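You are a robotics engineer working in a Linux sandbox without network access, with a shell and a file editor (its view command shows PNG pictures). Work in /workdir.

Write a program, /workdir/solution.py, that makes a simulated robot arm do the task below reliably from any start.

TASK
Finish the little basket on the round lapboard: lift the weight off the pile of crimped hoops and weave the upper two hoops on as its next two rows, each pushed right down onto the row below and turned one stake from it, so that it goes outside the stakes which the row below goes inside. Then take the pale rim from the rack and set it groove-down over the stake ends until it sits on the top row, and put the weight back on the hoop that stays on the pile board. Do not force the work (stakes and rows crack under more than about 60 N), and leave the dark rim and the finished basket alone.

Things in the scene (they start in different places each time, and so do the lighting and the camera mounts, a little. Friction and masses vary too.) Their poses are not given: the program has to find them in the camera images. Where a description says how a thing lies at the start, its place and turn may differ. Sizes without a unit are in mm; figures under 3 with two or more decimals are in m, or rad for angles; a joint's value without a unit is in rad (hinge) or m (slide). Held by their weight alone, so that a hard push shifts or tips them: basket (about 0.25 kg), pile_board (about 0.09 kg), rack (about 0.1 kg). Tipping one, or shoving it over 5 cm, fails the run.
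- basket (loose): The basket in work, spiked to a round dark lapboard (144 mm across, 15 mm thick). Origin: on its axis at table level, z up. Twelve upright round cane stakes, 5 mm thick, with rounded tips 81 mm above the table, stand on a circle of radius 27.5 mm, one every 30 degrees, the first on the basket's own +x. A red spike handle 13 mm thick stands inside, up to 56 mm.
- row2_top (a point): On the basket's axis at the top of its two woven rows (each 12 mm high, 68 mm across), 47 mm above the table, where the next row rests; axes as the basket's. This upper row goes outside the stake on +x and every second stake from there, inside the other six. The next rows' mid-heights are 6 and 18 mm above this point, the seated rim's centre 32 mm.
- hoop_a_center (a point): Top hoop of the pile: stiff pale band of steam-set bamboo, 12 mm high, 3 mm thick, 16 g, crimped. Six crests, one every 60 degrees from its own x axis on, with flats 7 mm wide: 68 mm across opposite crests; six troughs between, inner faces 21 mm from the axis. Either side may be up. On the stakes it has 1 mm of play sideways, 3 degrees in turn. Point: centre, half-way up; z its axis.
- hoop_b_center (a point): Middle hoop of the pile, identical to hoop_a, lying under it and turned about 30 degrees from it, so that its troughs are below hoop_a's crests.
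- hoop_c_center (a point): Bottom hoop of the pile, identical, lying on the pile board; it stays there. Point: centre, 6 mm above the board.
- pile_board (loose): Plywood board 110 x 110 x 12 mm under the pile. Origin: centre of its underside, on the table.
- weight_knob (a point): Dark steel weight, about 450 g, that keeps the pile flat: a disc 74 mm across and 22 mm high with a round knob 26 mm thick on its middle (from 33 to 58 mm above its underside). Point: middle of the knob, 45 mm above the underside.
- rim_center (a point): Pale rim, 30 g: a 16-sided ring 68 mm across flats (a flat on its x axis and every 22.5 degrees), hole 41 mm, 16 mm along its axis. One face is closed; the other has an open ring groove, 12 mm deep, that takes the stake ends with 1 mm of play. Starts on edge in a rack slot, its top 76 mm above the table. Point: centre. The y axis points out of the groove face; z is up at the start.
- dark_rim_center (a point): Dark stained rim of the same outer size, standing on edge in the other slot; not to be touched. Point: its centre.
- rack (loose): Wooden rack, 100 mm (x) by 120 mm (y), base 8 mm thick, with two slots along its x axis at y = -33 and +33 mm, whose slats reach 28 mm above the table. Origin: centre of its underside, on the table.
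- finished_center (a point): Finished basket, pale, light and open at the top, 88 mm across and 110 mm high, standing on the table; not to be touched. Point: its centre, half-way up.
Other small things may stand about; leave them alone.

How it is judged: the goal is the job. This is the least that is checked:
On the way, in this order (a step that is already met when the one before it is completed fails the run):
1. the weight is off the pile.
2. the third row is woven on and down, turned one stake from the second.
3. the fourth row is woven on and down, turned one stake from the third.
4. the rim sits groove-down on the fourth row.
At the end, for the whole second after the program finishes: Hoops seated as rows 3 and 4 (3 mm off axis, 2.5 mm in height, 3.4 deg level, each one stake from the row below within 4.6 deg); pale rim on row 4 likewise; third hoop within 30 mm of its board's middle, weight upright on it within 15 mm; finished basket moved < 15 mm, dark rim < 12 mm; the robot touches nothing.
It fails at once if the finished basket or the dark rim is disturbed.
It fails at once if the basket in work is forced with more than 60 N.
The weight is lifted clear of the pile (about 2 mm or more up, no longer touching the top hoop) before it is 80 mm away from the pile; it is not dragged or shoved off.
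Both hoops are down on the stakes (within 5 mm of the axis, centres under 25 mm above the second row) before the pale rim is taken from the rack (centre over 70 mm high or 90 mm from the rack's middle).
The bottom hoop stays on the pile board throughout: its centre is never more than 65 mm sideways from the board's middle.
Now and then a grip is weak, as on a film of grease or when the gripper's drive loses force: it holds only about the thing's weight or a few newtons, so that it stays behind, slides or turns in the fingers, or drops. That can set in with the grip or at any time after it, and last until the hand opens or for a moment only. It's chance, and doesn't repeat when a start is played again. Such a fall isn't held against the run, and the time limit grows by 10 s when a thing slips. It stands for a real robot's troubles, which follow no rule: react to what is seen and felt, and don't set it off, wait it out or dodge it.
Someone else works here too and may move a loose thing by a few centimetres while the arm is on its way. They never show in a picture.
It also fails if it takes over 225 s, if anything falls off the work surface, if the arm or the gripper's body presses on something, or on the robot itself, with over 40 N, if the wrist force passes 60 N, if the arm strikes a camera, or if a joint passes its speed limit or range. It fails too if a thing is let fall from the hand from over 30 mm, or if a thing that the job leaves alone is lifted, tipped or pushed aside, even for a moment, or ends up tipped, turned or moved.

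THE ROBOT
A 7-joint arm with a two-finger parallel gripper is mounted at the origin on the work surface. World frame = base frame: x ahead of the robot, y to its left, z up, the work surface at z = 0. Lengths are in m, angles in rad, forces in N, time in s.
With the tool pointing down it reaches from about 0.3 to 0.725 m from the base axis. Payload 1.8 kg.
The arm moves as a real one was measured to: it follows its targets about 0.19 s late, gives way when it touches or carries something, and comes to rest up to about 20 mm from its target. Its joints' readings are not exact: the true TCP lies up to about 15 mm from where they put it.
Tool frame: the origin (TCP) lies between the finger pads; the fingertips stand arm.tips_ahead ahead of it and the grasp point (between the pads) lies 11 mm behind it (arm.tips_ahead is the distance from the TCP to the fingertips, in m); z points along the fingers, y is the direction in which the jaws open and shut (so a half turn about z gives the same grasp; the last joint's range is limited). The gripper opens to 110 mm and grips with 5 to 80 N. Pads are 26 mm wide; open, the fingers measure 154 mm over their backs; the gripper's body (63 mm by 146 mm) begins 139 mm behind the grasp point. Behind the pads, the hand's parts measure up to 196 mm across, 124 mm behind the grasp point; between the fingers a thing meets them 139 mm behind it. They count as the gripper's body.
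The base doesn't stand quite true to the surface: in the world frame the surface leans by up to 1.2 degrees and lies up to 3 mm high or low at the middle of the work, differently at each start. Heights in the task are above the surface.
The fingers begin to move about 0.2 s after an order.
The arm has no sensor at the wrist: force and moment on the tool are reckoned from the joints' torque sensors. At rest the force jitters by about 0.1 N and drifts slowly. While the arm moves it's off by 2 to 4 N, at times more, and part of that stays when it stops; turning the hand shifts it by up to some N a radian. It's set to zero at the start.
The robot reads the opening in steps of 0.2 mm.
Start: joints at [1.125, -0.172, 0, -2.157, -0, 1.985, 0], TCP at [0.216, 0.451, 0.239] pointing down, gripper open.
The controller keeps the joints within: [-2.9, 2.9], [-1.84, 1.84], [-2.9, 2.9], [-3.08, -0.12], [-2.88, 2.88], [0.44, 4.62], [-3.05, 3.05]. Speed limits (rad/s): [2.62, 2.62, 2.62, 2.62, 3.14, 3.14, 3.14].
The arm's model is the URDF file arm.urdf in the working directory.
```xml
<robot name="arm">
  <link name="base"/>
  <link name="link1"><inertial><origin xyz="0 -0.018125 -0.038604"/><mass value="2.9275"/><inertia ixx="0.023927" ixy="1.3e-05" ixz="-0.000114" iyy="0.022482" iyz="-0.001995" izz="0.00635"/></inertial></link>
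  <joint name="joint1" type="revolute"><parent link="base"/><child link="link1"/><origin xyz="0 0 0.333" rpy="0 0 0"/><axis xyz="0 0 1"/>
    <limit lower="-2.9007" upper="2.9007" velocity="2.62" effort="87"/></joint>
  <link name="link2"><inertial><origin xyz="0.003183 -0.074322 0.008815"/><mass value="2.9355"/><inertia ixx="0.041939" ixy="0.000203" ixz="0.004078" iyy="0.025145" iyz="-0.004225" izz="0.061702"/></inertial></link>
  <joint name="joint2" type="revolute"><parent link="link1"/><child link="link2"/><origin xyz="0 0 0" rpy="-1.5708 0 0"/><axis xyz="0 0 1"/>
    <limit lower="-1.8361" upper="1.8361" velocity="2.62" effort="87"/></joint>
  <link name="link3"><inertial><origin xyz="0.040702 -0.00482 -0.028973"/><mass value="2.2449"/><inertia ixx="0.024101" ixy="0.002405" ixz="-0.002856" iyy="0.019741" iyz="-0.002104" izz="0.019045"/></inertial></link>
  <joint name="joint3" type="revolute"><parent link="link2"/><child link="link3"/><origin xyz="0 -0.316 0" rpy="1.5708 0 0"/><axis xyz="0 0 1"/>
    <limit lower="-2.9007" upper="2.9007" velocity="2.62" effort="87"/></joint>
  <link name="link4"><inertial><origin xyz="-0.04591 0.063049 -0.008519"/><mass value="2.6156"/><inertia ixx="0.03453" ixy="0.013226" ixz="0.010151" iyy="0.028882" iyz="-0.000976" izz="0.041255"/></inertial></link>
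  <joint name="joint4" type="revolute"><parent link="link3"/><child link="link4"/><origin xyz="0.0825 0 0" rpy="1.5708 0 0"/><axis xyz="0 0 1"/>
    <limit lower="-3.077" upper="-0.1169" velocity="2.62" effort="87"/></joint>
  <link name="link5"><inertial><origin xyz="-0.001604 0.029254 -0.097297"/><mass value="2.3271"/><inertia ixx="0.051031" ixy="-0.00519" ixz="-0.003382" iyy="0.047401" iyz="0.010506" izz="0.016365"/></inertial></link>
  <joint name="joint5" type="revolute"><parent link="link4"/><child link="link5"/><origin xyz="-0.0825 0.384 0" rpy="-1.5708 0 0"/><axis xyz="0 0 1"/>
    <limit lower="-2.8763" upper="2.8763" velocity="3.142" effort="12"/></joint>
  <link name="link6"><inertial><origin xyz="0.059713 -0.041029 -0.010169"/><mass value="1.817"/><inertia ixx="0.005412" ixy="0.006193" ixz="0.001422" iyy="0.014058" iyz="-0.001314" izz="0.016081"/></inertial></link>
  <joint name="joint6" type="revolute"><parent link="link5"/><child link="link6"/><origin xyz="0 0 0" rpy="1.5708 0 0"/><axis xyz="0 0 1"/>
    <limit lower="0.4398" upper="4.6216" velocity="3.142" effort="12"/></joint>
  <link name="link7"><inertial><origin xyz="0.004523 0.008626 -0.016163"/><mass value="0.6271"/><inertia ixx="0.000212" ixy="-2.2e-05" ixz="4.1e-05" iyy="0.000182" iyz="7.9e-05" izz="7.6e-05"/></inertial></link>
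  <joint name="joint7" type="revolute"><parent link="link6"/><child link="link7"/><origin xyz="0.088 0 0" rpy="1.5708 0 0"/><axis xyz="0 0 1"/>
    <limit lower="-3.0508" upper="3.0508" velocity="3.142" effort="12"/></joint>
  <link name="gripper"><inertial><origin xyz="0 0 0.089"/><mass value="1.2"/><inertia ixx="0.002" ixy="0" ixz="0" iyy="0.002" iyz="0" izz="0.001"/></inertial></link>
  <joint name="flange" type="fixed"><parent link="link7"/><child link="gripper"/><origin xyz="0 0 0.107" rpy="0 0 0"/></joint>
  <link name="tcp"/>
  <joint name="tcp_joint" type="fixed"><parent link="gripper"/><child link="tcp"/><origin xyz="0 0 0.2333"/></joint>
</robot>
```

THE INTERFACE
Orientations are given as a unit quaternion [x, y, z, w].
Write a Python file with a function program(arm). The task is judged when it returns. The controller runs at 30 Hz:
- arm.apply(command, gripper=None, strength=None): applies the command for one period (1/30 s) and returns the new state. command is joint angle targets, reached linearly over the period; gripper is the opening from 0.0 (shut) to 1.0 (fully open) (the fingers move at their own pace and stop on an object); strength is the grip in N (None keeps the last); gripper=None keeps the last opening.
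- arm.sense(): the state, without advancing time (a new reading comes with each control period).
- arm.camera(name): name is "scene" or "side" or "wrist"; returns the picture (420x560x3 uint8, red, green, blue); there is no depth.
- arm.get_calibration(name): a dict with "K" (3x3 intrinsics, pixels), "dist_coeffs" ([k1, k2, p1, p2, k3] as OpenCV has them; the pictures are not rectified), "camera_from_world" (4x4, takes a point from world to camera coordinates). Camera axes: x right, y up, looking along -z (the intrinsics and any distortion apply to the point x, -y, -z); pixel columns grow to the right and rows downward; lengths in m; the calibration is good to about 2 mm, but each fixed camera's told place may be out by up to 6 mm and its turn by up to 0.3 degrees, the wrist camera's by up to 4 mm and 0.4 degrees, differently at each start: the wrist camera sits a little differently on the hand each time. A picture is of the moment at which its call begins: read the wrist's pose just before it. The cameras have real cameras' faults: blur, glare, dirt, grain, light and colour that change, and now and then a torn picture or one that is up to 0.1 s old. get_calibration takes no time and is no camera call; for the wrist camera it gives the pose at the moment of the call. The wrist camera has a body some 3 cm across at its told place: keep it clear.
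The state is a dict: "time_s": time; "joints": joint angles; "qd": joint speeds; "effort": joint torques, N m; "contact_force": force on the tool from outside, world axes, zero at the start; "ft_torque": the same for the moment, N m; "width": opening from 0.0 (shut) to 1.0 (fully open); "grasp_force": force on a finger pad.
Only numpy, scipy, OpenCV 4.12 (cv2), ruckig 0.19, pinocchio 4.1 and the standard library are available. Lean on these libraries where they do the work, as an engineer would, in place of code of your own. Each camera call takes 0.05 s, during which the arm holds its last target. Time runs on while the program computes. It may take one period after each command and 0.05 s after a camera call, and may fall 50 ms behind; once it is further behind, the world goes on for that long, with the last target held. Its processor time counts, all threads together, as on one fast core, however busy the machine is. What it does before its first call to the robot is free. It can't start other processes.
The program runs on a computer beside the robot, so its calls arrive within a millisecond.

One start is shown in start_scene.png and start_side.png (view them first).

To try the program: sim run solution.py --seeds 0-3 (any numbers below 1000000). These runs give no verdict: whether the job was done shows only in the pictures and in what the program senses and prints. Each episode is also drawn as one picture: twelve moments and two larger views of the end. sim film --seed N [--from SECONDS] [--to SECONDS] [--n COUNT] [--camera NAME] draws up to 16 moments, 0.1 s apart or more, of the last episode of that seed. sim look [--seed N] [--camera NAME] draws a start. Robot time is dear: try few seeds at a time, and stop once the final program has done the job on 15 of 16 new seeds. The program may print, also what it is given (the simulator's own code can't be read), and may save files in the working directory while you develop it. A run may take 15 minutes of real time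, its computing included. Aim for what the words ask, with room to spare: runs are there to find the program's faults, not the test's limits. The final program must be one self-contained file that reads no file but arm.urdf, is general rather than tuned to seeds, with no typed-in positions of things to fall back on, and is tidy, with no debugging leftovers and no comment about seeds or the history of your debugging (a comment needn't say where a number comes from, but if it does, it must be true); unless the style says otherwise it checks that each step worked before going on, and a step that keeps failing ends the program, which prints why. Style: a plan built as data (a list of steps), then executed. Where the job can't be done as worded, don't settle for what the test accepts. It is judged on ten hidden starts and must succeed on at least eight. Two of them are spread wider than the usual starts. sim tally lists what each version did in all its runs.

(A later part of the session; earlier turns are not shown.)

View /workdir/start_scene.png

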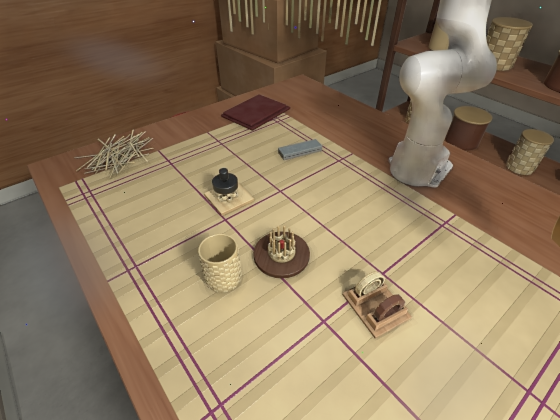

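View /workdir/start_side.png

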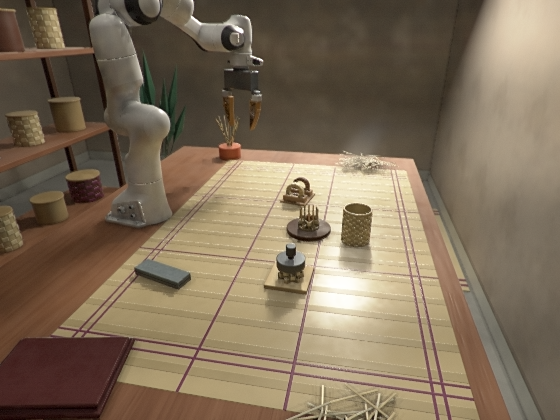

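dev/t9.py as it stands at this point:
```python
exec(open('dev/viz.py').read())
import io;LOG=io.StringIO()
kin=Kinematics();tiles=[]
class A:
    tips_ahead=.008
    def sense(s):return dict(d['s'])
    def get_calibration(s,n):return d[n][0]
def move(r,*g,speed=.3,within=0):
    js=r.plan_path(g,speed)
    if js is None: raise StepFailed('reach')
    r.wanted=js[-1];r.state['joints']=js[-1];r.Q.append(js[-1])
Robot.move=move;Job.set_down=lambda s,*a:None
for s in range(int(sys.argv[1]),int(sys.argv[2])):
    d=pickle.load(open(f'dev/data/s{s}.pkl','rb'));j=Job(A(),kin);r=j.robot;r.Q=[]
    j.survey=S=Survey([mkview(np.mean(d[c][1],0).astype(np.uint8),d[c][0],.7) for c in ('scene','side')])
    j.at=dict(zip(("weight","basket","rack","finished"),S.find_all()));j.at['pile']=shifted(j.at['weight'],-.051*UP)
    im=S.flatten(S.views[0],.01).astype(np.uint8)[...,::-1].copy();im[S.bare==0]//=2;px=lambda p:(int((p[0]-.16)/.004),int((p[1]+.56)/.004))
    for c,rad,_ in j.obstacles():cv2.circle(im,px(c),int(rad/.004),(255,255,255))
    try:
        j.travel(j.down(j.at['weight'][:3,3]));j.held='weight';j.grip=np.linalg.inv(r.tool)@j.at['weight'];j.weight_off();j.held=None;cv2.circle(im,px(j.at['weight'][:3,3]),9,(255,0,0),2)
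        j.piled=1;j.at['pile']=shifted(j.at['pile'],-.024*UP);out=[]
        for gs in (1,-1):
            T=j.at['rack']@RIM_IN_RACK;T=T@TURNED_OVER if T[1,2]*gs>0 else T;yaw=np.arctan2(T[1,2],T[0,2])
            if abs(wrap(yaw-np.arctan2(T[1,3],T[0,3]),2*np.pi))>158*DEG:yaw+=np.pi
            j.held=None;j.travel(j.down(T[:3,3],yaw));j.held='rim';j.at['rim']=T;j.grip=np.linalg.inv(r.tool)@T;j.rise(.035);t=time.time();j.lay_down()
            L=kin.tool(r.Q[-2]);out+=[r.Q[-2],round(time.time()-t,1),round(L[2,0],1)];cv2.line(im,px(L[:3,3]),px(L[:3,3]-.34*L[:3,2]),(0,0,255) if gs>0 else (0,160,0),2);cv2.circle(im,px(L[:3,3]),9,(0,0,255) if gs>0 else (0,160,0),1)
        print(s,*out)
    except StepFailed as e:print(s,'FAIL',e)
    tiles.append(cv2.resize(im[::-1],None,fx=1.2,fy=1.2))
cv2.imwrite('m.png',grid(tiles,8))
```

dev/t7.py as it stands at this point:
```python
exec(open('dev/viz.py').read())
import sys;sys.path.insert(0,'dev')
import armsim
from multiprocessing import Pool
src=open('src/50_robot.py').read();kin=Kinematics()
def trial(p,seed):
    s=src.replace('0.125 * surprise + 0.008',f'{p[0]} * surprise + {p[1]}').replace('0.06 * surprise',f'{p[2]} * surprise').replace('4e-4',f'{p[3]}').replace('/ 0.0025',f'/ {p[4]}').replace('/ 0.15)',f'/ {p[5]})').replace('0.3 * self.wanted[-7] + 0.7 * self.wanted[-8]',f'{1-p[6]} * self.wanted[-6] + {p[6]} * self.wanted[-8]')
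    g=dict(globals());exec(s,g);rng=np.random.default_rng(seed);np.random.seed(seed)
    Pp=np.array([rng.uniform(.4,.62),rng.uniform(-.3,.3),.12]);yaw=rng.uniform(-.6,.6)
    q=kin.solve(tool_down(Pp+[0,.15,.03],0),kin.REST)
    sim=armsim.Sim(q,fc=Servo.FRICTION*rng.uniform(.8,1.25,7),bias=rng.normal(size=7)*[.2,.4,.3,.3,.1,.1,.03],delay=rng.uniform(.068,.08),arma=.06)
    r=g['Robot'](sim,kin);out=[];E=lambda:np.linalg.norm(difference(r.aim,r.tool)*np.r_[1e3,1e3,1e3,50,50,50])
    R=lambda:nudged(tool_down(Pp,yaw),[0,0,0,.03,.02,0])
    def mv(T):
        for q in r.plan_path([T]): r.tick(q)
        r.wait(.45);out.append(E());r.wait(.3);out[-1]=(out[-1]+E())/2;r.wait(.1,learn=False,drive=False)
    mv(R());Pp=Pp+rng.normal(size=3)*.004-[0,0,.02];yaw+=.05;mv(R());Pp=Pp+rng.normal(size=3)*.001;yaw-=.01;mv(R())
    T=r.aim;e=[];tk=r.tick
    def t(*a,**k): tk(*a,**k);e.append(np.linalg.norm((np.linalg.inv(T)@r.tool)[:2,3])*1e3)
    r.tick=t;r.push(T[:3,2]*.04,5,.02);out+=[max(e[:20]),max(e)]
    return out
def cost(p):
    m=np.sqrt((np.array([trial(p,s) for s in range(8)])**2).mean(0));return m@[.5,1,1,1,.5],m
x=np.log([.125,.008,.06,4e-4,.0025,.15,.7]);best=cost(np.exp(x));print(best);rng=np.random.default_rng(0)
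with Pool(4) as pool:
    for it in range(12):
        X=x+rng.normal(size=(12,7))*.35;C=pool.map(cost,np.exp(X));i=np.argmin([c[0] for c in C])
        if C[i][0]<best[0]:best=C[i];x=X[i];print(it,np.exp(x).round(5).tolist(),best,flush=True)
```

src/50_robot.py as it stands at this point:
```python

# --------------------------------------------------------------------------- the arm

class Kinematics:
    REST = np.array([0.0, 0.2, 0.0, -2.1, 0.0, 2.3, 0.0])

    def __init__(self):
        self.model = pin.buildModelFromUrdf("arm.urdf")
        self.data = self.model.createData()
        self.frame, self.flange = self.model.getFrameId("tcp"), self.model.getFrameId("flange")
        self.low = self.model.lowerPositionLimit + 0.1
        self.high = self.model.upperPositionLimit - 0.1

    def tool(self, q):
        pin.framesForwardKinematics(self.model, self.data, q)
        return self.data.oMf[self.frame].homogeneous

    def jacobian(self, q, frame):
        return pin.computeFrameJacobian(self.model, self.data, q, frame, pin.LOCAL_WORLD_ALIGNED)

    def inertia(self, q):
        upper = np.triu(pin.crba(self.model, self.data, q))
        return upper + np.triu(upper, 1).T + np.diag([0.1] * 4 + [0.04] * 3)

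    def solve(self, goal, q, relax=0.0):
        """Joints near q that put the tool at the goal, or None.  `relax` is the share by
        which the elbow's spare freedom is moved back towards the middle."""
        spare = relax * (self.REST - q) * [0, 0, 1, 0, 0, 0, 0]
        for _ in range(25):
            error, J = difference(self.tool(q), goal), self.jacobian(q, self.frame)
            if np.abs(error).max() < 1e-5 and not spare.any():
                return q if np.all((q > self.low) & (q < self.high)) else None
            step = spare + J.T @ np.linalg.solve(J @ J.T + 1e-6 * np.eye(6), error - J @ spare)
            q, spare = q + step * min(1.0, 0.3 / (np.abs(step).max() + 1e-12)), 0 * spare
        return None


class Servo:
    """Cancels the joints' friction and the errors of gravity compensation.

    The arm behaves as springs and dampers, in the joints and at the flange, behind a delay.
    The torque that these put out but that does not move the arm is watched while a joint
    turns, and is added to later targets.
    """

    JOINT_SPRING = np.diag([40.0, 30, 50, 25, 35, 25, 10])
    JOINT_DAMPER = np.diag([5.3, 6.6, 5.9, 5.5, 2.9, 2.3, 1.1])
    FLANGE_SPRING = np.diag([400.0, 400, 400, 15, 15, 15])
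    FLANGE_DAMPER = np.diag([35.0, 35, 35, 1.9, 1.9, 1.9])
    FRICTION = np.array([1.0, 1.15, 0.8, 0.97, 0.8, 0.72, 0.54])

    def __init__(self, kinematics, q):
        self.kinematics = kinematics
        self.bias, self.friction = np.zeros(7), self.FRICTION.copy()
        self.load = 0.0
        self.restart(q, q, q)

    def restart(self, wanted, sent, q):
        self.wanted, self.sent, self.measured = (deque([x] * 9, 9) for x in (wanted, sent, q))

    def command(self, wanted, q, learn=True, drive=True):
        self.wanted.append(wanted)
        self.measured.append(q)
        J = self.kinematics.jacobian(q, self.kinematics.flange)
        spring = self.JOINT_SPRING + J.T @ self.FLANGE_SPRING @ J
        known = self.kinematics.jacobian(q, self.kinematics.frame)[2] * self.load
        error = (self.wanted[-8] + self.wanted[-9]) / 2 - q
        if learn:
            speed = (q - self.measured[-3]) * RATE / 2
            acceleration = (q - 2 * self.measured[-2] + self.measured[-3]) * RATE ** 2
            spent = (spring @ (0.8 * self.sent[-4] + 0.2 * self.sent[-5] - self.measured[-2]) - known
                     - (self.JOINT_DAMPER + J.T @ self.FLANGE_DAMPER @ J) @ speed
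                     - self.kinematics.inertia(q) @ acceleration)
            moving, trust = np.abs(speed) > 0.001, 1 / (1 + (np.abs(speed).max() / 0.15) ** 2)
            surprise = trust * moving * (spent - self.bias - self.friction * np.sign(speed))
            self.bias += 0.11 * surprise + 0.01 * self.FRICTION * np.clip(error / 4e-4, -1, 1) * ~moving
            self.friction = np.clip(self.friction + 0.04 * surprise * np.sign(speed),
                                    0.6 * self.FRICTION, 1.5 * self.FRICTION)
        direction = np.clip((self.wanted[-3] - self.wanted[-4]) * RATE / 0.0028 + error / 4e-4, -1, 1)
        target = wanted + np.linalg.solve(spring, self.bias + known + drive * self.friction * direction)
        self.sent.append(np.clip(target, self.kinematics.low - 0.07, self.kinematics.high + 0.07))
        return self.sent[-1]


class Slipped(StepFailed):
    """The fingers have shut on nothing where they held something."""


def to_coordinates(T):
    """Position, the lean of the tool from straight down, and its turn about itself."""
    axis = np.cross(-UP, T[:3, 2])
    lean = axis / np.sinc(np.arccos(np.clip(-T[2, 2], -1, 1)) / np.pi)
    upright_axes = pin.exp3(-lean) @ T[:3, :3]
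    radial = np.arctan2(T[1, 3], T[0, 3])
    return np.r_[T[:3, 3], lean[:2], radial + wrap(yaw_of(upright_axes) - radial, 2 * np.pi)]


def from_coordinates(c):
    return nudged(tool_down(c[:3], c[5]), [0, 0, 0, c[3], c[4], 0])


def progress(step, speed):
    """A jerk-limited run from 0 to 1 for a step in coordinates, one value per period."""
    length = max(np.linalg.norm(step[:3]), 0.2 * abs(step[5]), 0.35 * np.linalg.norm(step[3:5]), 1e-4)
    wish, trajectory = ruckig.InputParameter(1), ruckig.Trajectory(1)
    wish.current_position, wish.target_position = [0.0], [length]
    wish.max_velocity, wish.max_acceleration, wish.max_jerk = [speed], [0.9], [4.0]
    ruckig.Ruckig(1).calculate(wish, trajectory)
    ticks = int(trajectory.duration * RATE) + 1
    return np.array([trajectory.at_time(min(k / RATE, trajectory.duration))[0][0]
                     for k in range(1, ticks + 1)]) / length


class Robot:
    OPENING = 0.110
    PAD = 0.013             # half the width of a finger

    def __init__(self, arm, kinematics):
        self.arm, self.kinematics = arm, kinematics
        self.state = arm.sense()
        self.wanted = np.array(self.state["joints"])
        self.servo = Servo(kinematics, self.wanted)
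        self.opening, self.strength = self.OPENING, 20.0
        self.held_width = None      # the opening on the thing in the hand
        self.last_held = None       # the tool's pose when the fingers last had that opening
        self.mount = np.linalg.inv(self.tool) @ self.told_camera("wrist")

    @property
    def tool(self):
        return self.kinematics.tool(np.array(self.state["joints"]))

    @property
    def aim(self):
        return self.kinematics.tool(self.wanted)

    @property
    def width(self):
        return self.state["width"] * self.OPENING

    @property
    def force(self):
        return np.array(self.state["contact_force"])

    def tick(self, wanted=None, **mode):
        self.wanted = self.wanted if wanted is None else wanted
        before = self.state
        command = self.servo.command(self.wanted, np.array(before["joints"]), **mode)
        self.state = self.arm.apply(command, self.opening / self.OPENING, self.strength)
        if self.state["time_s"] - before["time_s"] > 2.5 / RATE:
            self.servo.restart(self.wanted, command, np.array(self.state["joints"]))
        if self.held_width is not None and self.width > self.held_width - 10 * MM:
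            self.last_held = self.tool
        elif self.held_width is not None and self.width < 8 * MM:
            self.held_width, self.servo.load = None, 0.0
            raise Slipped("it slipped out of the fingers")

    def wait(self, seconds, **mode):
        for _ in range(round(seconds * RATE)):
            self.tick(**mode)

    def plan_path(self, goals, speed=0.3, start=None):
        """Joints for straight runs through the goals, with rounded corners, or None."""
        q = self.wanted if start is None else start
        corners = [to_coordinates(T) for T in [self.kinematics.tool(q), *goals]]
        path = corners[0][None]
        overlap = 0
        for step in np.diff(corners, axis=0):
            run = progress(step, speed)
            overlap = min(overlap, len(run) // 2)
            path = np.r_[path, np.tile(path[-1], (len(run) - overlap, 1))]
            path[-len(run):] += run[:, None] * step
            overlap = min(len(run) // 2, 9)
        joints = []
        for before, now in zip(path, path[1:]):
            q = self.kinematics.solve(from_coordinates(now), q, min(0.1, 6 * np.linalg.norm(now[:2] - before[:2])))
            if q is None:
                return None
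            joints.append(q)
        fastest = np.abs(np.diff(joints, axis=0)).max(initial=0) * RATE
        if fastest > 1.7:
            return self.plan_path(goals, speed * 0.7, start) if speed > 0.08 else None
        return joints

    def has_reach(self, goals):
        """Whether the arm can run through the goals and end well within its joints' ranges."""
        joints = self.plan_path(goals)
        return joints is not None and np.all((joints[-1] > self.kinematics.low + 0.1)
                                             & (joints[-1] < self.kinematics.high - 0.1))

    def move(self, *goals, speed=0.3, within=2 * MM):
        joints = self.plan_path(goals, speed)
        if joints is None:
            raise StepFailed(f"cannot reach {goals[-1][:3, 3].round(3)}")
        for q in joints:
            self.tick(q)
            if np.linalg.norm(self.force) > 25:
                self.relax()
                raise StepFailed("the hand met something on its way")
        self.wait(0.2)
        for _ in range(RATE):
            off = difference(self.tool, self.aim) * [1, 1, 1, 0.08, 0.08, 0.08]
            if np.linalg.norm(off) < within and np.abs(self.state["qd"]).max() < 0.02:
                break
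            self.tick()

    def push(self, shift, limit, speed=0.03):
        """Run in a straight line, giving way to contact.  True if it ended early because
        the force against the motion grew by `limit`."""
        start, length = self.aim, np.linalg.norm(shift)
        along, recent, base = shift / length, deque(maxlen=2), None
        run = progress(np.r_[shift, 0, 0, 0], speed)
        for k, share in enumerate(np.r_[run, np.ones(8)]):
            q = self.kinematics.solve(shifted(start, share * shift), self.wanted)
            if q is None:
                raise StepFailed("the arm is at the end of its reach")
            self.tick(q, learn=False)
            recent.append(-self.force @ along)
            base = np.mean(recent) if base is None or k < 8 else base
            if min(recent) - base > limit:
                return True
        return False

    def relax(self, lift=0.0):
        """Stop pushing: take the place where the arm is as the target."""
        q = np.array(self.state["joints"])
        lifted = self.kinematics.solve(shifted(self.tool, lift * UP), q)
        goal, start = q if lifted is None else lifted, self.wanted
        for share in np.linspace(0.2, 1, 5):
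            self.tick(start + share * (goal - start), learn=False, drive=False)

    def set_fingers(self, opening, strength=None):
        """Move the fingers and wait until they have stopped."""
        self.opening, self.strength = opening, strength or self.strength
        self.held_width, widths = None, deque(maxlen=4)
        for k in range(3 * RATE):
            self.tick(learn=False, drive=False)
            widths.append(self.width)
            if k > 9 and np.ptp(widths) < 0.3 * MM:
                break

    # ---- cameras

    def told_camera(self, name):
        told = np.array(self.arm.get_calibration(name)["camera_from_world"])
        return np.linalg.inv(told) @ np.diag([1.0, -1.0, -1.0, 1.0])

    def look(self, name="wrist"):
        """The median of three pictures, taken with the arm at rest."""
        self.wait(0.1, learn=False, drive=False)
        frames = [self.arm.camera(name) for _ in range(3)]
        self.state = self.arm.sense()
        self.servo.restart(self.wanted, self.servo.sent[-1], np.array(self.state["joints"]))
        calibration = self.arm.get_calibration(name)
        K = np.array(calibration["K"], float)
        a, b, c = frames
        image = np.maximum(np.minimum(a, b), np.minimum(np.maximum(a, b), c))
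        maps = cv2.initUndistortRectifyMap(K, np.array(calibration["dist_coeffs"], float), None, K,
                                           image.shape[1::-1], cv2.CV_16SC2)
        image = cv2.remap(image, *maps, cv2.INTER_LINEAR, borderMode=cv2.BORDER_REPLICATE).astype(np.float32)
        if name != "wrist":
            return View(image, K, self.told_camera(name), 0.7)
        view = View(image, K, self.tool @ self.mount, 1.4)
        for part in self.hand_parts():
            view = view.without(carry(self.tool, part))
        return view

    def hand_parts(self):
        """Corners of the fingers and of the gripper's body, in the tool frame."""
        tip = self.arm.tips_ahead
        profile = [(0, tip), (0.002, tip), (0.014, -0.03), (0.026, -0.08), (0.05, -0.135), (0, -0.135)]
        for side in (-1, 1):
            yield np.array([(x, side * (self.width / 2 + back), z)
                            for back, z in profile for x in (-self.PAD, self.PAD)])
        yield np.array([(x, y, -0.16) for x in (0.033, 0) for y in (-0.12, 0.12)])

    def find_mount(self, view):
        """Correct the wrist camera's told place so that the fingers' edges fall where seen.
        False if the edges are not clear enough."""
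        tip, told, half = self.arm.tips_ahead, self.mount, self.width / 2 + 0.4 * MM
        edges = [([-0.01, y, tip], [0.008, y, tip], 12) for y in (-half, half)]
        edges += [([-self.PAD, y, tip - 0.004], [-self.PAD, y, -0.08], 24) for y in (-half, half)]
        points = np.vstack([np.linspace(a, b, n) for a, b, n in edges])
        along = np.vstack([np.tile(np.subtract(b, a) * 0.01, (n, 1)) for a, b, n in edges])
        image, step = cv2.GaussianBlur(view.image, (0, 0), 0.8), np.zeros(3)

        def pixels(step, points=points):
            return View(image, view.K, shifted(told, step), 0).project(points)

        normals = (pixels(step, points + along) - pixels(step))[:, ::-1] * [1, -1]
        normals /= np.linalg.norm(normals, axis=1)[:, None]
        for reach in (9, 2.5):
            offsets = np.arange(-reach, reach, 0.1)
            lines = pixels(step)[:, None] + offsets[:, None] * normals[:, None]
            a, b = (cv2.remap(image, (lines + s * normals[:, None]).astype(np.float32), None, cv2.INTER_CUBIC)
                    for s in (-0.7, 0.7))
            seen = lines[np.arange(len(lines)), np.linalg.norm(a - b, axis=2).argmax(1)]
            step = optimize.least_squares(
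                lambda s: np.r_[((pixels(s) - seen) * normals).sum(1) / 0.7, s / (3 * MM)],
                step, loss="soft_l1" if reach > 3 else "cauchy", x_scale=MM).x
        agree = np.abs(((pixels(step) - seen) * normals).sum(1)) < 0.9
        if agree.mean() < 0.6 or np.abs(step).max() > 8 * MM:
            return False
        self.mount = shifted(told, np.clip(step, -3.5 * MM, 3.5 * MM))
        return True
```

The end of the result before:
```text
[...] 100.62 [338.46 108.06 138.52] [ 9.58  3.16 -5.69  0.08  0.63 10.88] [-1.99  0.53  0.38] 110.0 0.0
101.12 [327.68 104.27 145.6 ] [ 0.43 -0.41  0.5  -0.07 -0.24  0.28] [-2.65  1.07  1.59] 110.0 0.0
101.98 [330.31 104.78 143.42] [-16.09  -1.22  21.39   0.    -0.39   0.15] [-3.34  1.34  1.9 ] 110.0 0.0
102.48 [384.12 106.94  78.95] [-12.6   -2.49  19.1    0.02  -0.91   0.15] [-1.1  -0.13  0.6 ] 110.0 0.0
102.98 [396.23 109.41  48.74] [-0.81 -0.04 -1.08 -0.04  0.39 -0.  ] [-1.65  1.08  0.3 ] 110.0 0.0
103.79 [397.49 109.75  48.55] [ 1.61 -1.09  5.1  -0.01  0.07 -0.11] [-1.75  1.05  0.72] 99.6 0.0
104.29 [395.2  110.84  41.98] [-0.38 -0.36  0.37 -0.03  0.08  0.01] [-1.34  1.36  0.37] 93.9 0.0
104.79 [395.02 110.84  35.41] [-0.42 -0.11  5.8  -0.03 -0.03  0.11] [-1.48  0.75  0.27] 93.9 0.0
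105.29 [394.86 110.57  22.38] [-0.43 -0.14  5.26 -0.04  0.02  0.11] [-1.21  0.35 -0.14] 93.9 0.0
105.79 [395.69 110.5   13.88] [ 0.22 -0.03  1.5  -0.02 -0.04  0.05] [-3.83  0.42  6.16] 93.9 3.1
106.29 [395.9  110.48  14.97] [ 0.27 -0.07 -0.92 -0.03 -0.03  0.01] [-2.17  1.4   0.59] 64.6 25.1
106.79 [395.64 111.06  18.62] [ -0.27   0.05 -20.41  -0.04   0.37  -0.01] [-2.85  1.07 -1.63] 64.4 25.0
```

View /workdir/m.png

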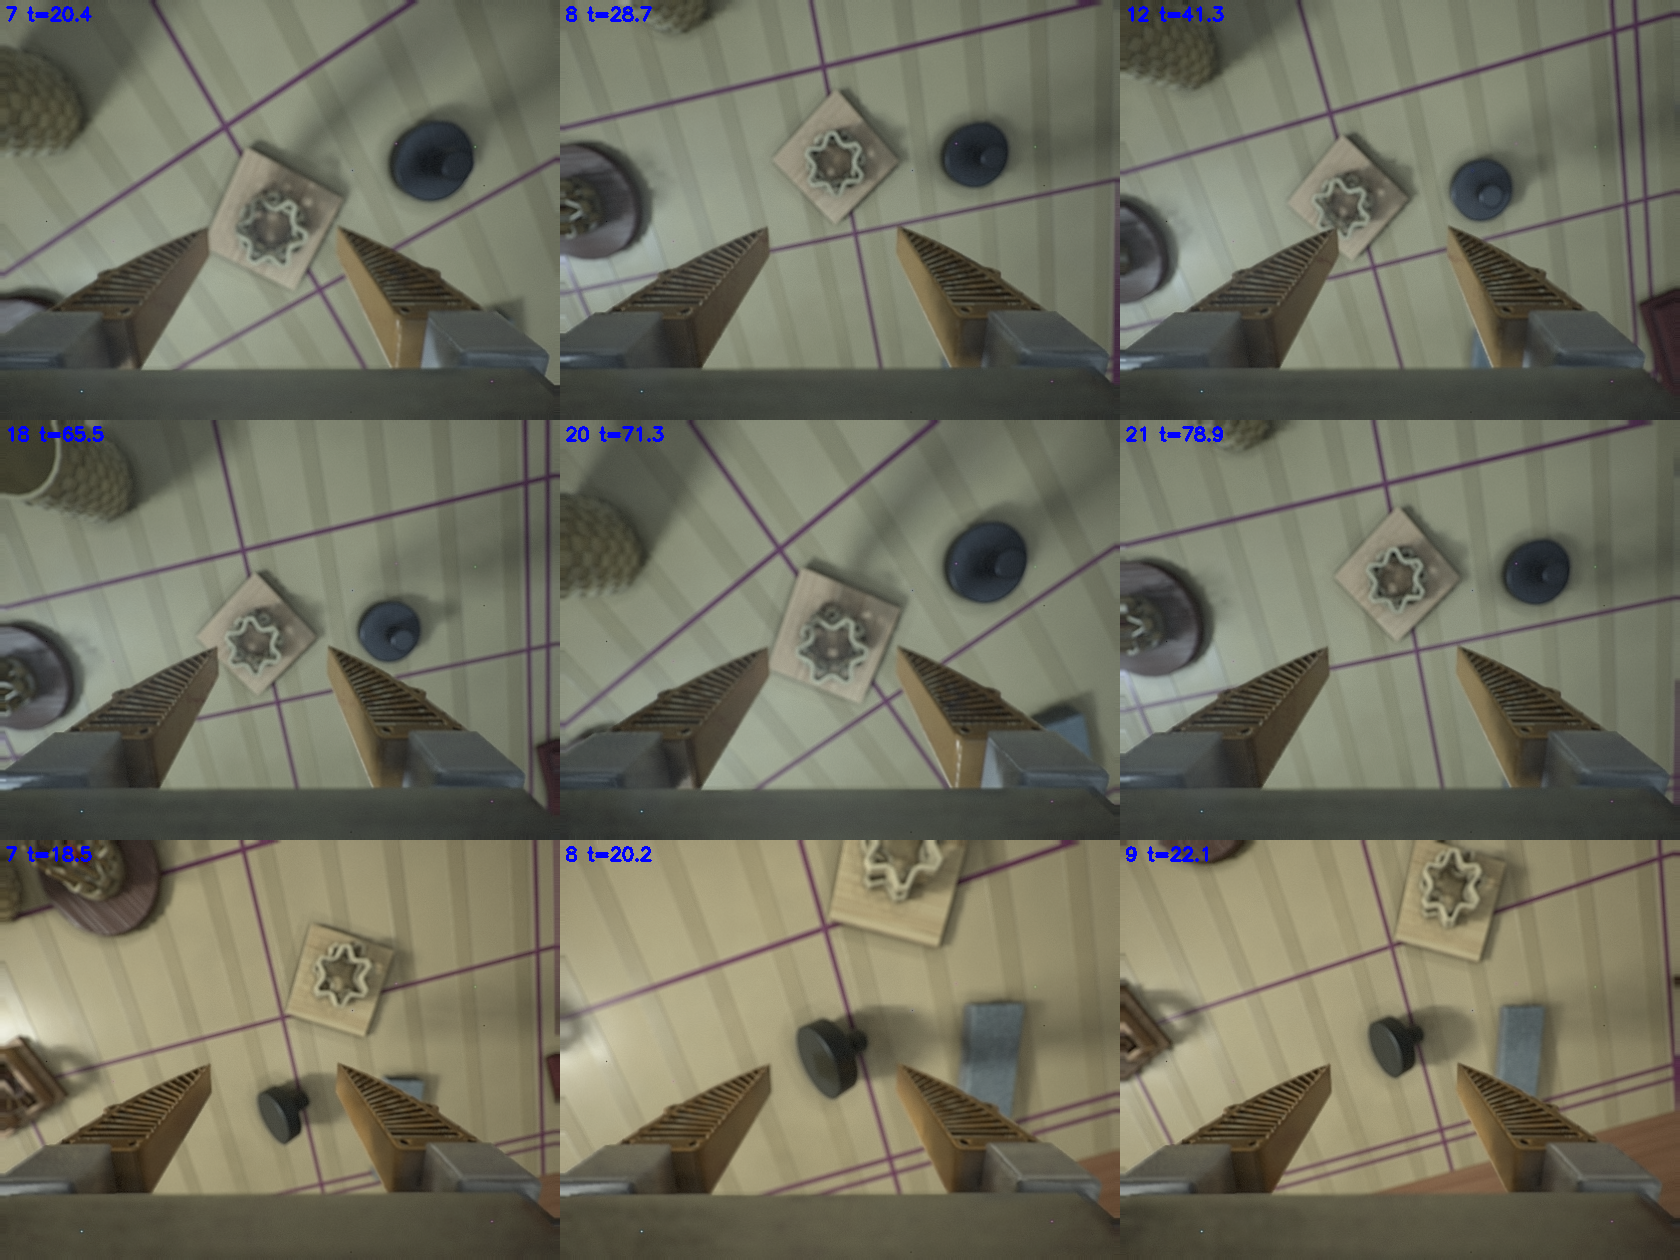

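```bash
cd /workdir; python - <<'E'
exec(open('dev/viz.py').read())
R,V=load('r49568')
for w,c,s,b,f in R['log'][::10]:
    if 81<s['time_s']<101: print(round(s['time_s'],1),w)
E
python dev/t9.py 0 16
```

View /workdir/m.png

```text
81.5 [ 0.33  0.12  0.14 -2.22 -0.04  2.31  1.82]
81.8 [ 0.33  0.07  0.14 -2.19 -0.03  2.23  1.81]
82.1 [ 0.33  0.04  0.14 -2.18 -0.02  2.2   1.73]
82.5 [ 0.33  0.01  0.13 -2.22 -0.02  2.21  1.54]
82.8 [ 0.33 -0.01  0.13 -2.25 -0.01  2.21  1.36]
83.1 [ 0.33 -0.04  0.11 -2.28 -0.01  2.22  1.18]
83.5 [ 0.33 -0.07  0.1  -2.31 -0.01  2.22  0.99]
83.8 [ 0.33 -0.09  0.09 -2.34 -0.01  2.23  0.81]
84.1 [ 0.34 -0.12  0.07 -2.37 -0.01  2.23  0.63]
84.5 [ 0.35 -0.14  0.05 -2.4  -0.01  2.23  0.45]
84.8 [ 0.36 -0.17  0.03 -2.42 -0.01  2.24  0.27]
85.1 [ 0.37 -0.19  0.01 -2.45 -0.02  2.24  0.09]
85.5 [ 0.38 -0.22 -0.01 -2.48 -0.02  2.24 -0.09]
85.8 [ 0.39 -0.25 -0.04 -2.51 -0.03  2.24 -0.27]
86.1 [ 0.4  -0.27 -0.06 -2.53 -0.04  2.24 -0.45]
86.5 [ 0.41 -0.3  -0.09 -2.56 -0.05  2.24 -0.62]
86.8 [ 0.43 -0.33 -0.12 -2.58 -0.07  2.24 -0.8 ]
87.1 [ 0.44 -0.35 -0.14 -2.61 -0.08  2.24 -0.96]
87.5 [ 0.44 -0.3  -0.15 -2.65 -0.08  2.33 -0.98]
87.8 [ 0.45 -0.29 -0.19 -2.69 -0.04  2.41 -1.04]
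88.1 [ 0.46 -0.32 -0.26 -2.74  0.06  2.48 -1.16]
88.5 [ 0.49 -0.35 -0.35 -2.79  0.16  2.54 -1.31]
88.8 [ 0.54 -0.36 -0.45 -2.82  0.29  2.58 -1.47]
89.1 [ 0.6  -0.37 -0.58 -2.84  0.42  2.61 -1.64]
89.5 [ 0.67 -0.37 -0.72 -2.85  0.55  2.62 -1.83]
89.8 [ 0.76 -0.36 -0.87 -2.85  0.69  2.6  -2.02]
90.1 [ 0.85 -0.34 -1.03 -2.83  0.82  2.55 -2.21]
90.5 [ 0.97 -0.29 -1.23 -2.8   0.95  2.45 -2.4 ]
90.8 [ 1.22 -0.21 -1.55 -2.76  1.07  2.32 -2.57]
91.1 [ 1.42 -0.36 -1.84 -2.74  0.99  2.34 -2.61]
91.5 [ 1.44 -0.39 -1.87 -2.73  0.98  2.34 -2.62]
91.8 [ 1.44 -0.39 -1.87 -2.73  0.98  2.34 -2.62]
92.1 [ 1.48 -0.42 -1.91 -2.73  0.96  2.37 -2.62]
92.5 [ 1.53 -0.47 -1.97 -2.72  0.94  2.41 -2.63]
92.8 [ 1.57 -0.52 -2.03 -2.71  0.92  2.45 -2.65]
93.1 [ 1.61 -0.56 -2.07 -2.7   0.91  2.49 -2.66]
93.5 [ 1.58 -0.55 -2.05 -2.7   0.91  2.46 -2.65]
93.8 [ 1.58 -0.55 -2.05 -2.7   0.91  2.46 -2.65]
94.1 [ 1.56 -0.52 -2.01 -2.71  0.93  2.44 -2.64]
94.5 [ 1.38 -0.35 -1.8  -2.73  0.99  2.3  -2.6 ]
94.8 [ 1.35 -0.34 -1.78 -2.73  1.    2.28 -2.6 ]
95.1 [ 1.35 -0.34 -1.78 -2.73  1.    2.28 -2.6 ]
95.5 [ 1.33 -0.31 -1.74 -2.74  1.01  2.28 -2.6 ]
95.8 [ 1.04 -0.24 -1.37 -2.77  1.04  2.3  -2.52]
96.1 [ 0.86 -0.33 -1.13 -2.81  0.91  2.43 -2.34]
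96.5 [ 0.76 -0.38 -0.96 -2.83  0.78  2.51 -2.16]
96.8 [ 0.67 -0.4  -0.8  -2.85  0.66  2.55 -1.98]
97.1 [ 0.6  -0.41 -0.66 -2.85  0.53  2.56 -1.8 ]
97.5 [ 0.53 -0.41 -0.53 -2.84  0.41  2.55 -1.63]
97.8 [ 0.48 -0.41 -0.41 -2.81  0.29  2.53 -1.47]
98.1 [ 0.44 -0.39 -0.31 -2.78  0.19  2.48 -1.32]
98.5 [ 0.41 -0.37 -0.22 -2.73  0.09  2.43 -1.19]
98.8 [ 0.39 -0.34 -0.14 -2.68 -0.    2.36 -1.07]
99.1 [ 0.39 -0.31 -0.1  -2.64 -0.06  2.31 -0.99]
99.5 [ 0.39 -0.31 -0.1  -2.64 -0.06  2.31 -0.99]
99.8 [ 0.38 -0.33 -0.08 -2.65 -0.06  2.3  -0.91]
100.1 [ 0.31 -0.42 -0.   -2.69 -0.02  2.26 -0.48]
100.5 [ 0.23 -0.52  0.09 -2.74  0.03  2.2  -0.03]
100.8 [ 0.21 -0.56  0.12 -2.76  0.06  2.18  0.13]
0 [ 0.93  0.5   0.14 -2.12 -1.42  2.02  2.55] 0.1 0.9 [ 1.14  0.5  -0.09 -2.12 -1.34  2.1   2.53] 0.1 0.9
1 [-0.6  -0.57  1.82 -2.79 -0.76  2.46  2.54] 0.2 0.9 [-0.6  -0.57  1.82 -2.79 -0.75  2.46  2.53] 0.2 0.9
2 [ 1.06 -0.73 -1.98 -2.55  0.27  2.24 -2.31] 0.1 0.9 [ 0.71 -0.79 -1.81 -2.85  0.36  2.58 -2.27] 0.1 0.9
3 [ 0.76  0.43  0.4  -2.27 -1.09  1.75  2.76] 0.0 0.9 [ 0.79  0.43  0.36 -2.27 -1.08  1.76  2.75] 0.1 0.9
4 [ 0.91  0.44  0.2  -2.22 -1.42  1.99  2.6 ] 0.0 0.9 [ 1.05  0.44  0.05 -2.22 -1.38  2.05  2.59] 0.0 0.9
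5 [-1.18  0.45 -0.05 -2.21  1.38  2.05 -2.58] 0.0 0.9 [-1.26  0.45  0.04 -2.21  1.36  2.08 -2.58] 0.0 0.9
6 [-0.98  0.41  0.08 -2.27  1.35  2.09 -2.61] 0.1 0.9 [-0.97  0.41  0.07 -2.27  1.35  2.08 -2.61] 0.1 0.9
7 [ 1.69 -0.5  -1.82 -2.79  0.83  2.41 -2.59] 0.2 0.9 [ 1.74 -0.44 -1.85 -2.78  0.9   2.36 -2.64] 0.2 0.9
8 [-1.15  0.52  0.09 -2.09  1.34  2.1  -2.52] 0.1 0.9 [-1.22  0.52  0.16 -2.09  1.31  2.13 -2.51] 0.1 0.9
9 [ 0.2   0.52  0.28 -2.07 -0.81  1.61  2.8 ] 0.3 0.9 [-1.26 -0.54  1.83 -2.79 -0.8   2.44  2.56] 0.2 0.9
10 [ 1.39 -0.56 -1.8  -2.81  0.75  2.45 -2.54] 0.2 0.9 [ 1.43 -0.5  -1.82 -2.8   0.82  2.41 -2.59] 0.2 0.9
11 [-0.75  0.45 -0.37 -2.23  1.1   1.75 -2.74] 0.1 0.9 [-0.88  0.61 -0.18 -1.91  0.82  1.6  -2.71] 0.1 0.9
12 [ 0.85  0.46  0.44 -2.23 -1.12  1.72  2.75] 0.0 0.9 [ 0.92  0.45  0.38 -2.23 -1.1   1.75  2.74] 0.1 0.9
13 [ 1.73 -0.4  -1.89 -2.77  0.95  2.33 -2.67] 0.7 0.9 [ 0.87  0.4   0.36 -2.31 -1.06  1.77  2.77] 0.2 0.9
14 [-1.08  0.41 -0.18 -2.27  1.41  2.   -2.62] 0.1 0.9 [-1.19  0.41 -0.06 -2.27  1.38  2.04 -2.62] 0.0 0.9
15 [-0.97  0.4  -0.19 -2.29  1.41  2.   -2.63] 0.1 0.9 [-0.82  0.71 -0.11 -1.7   0.59  1.45 -2.78] 0.1 0.9
```

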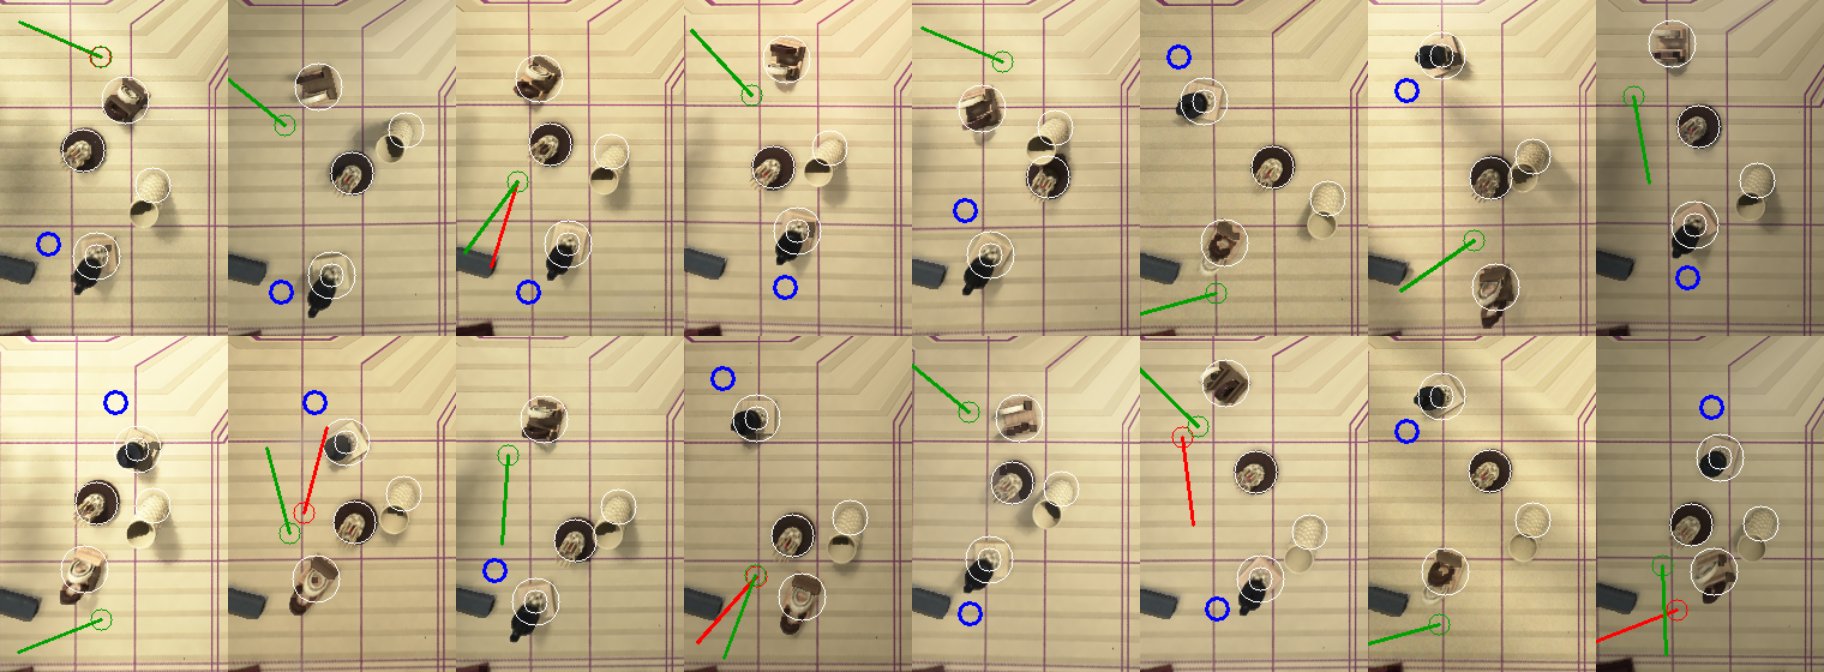

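```bash
cd /workdir; cp -r src dev/src_v1; python - <<'E'
import re
p='src/50_robot.py';s=open(p).read()
a=s.index('    def solve(self, goal, q, relax');b=s.index('class Servo')
s=s[:a]+'''    def solve(self, goal, q):
        """Joints near q that put the tool at the goal, or None.  The third joint is not needed
        and is left alone, which keeps the elbow up."""
        for _ in range(25):
            error, J = difference(self.tool(q), goal), self.jacobian(q, self.frame) * [1, 1, 0, 1, 1, 1, 1]
            if np.abs(error).max() < 1e-5:
                return q if np.all((q > self.low) & (q < self.high)) else None
            step = J.T @ np.linalg.solve(J @ J.T + 1e-6 * np.eye(6), error)
            q = q + step * min(1.0, 0.3 / np.abs(step).max())
        return None


'''+s[b:]
s=s.replace('''    REST = np.array([0.0, 0.2, 0.0, -2.1, 0.0, 2.3, 0.0])

''','')
s=s.replace('''        for before, now in zip(path, path[1:]):
            q = self.kinematics.solve(from_coordinates(now), q, min(0.1, 6 * np.linalg.norm(now[:2] - before[:2])))
''','''        for coordinates in path[1:]:
            q = self.kinematics.solve(from_coordinates(coordinates), q)
''')
s=s.replace('''    def plan_path(self, goals, speed=0.3, start=None):''','''    def plan_path(self, goals, speed=0.3):''')
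s=s.replace("q = self.wanted if start is None else start\n","q = self.wanted\n").replace("speed * 0.7, start)","speed * 0.7)")
open(p,'w').write(s)
E
python dev/t9.py 0 16
```

View /workdir/m.png

```text
0 [ 1.06  0.5   0.   -2.12 -1.37  2.07  2.54] 0.0 0.9 [ 1.06  0.5   0.   -2.12 -1.37  2.07  2.54] 0.1 0.9
1 [-0.45  0.3  -0.   -2.43  0.94  1.88 -2.77] 0.5 0.9 [-0.45  0.3  -0.   -2.43  0.94  1.88 -2.77] 0.5 0.9
2 [-0.59  0.56  0.   -1.96  0.5   1.56 -2.81] 0.1 0.9 [-0.72  0.42  0.   -2.22  0.69  1.72 -2.78] 0.1 0.9
3 [ 1.14  0.4  -0.   -2.28 -0.98  1.87  2.7 ] 0.0 0.9 [ 1.14  0.4  -0.   -2.28 -0.98  1.87  2.7 ] 0.1 0.9
4 [ 1.1   0.44  0.   -2.22 -1.37  2.06  2.59] 0.0 0.9 [ 1.1   0.44  0.   -2.22 -1.37  2.06  2.59] 0.0 0.9
5 [-1.23  0.45  0.   -2.21  1.37  2.06 -2.58] 0.0 0.9 [-1.23  0.45  0.   -2.21  1.37  2.06 -2.58] 0.0 0.9
6 [-0.9   0.41 -0.   -2.27  1.37  2.06 -2.61] 0.1 0.9 [-0.9   0.41 -0.   -2.27  1.37  2.06 -2.61] 0.1 0.9
7 [ 1.34  0.49 -0.   -2.11 -0.71  1.7   2.74] 0.0 0.9 [ 1.34  0.49 -0.   -2.11 -0.71  1.7   2.74] 0.0 0.9
8 [-1.07  0.51 -0.   -2.09  1.37  2.07 -2.52] 0.1 0.9 [-1.07  0.51 -0.   -2.09  1.37  2.07 -2.52] 0.1 0.9
9 [ 0.43  0.35  0.   -2.36 -0.96  1.87  2.73] 0.0 0.9 [ 0.43  0.35  0.   -2.36 -0.96  1.87  2.73] 0.1 0.9
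10 [ 1.32  0.47 -0.   -2.15 -0.71  1.71  2.75] 0.0 0.9 [ 1.32  0.47 -0.   -2.15 -0.71  1.71  2.75] 0.1 0.9
11 [-1.11  0.42 -0.   -2.24  0.99  1.86 -2.68] 0.1 0.9 [-1.04  0.6  -0.   -1.92  0.74  1.66 -2.66] 0.0 0.9
12 [ 1.28  0.42 -0.   -2.25 -0.99  1.86  2.68] 0.0 0.9 [ 1.28  0.42 -0.   -2.25 -0.99  1.86  2.68] 0.0 0.9
13 [ 1.34  0.49 -0.   -2.11 -0.71  1.7   2.74] 0.2 0.9 [ 1.34  0.49 -0.   -2.11 -0.71  1.7   2.74] 0.2 0.9
14 [-1.25  0.41 -0.   -2.27  1.37  2.06 -2.61] 0.0 0.9 [-1.25  0.41 -0.   -2.27  1.37  2.06 -2.61] 0.0 0.9
15 [-1.02  0.54 -0.   -2.02  0.73  1.68 -2.7 ] 0.1 0.9 [-0.91  0.7  -0.   -1.71  0.54  1.48 -2.74] 0.0 0.9
```

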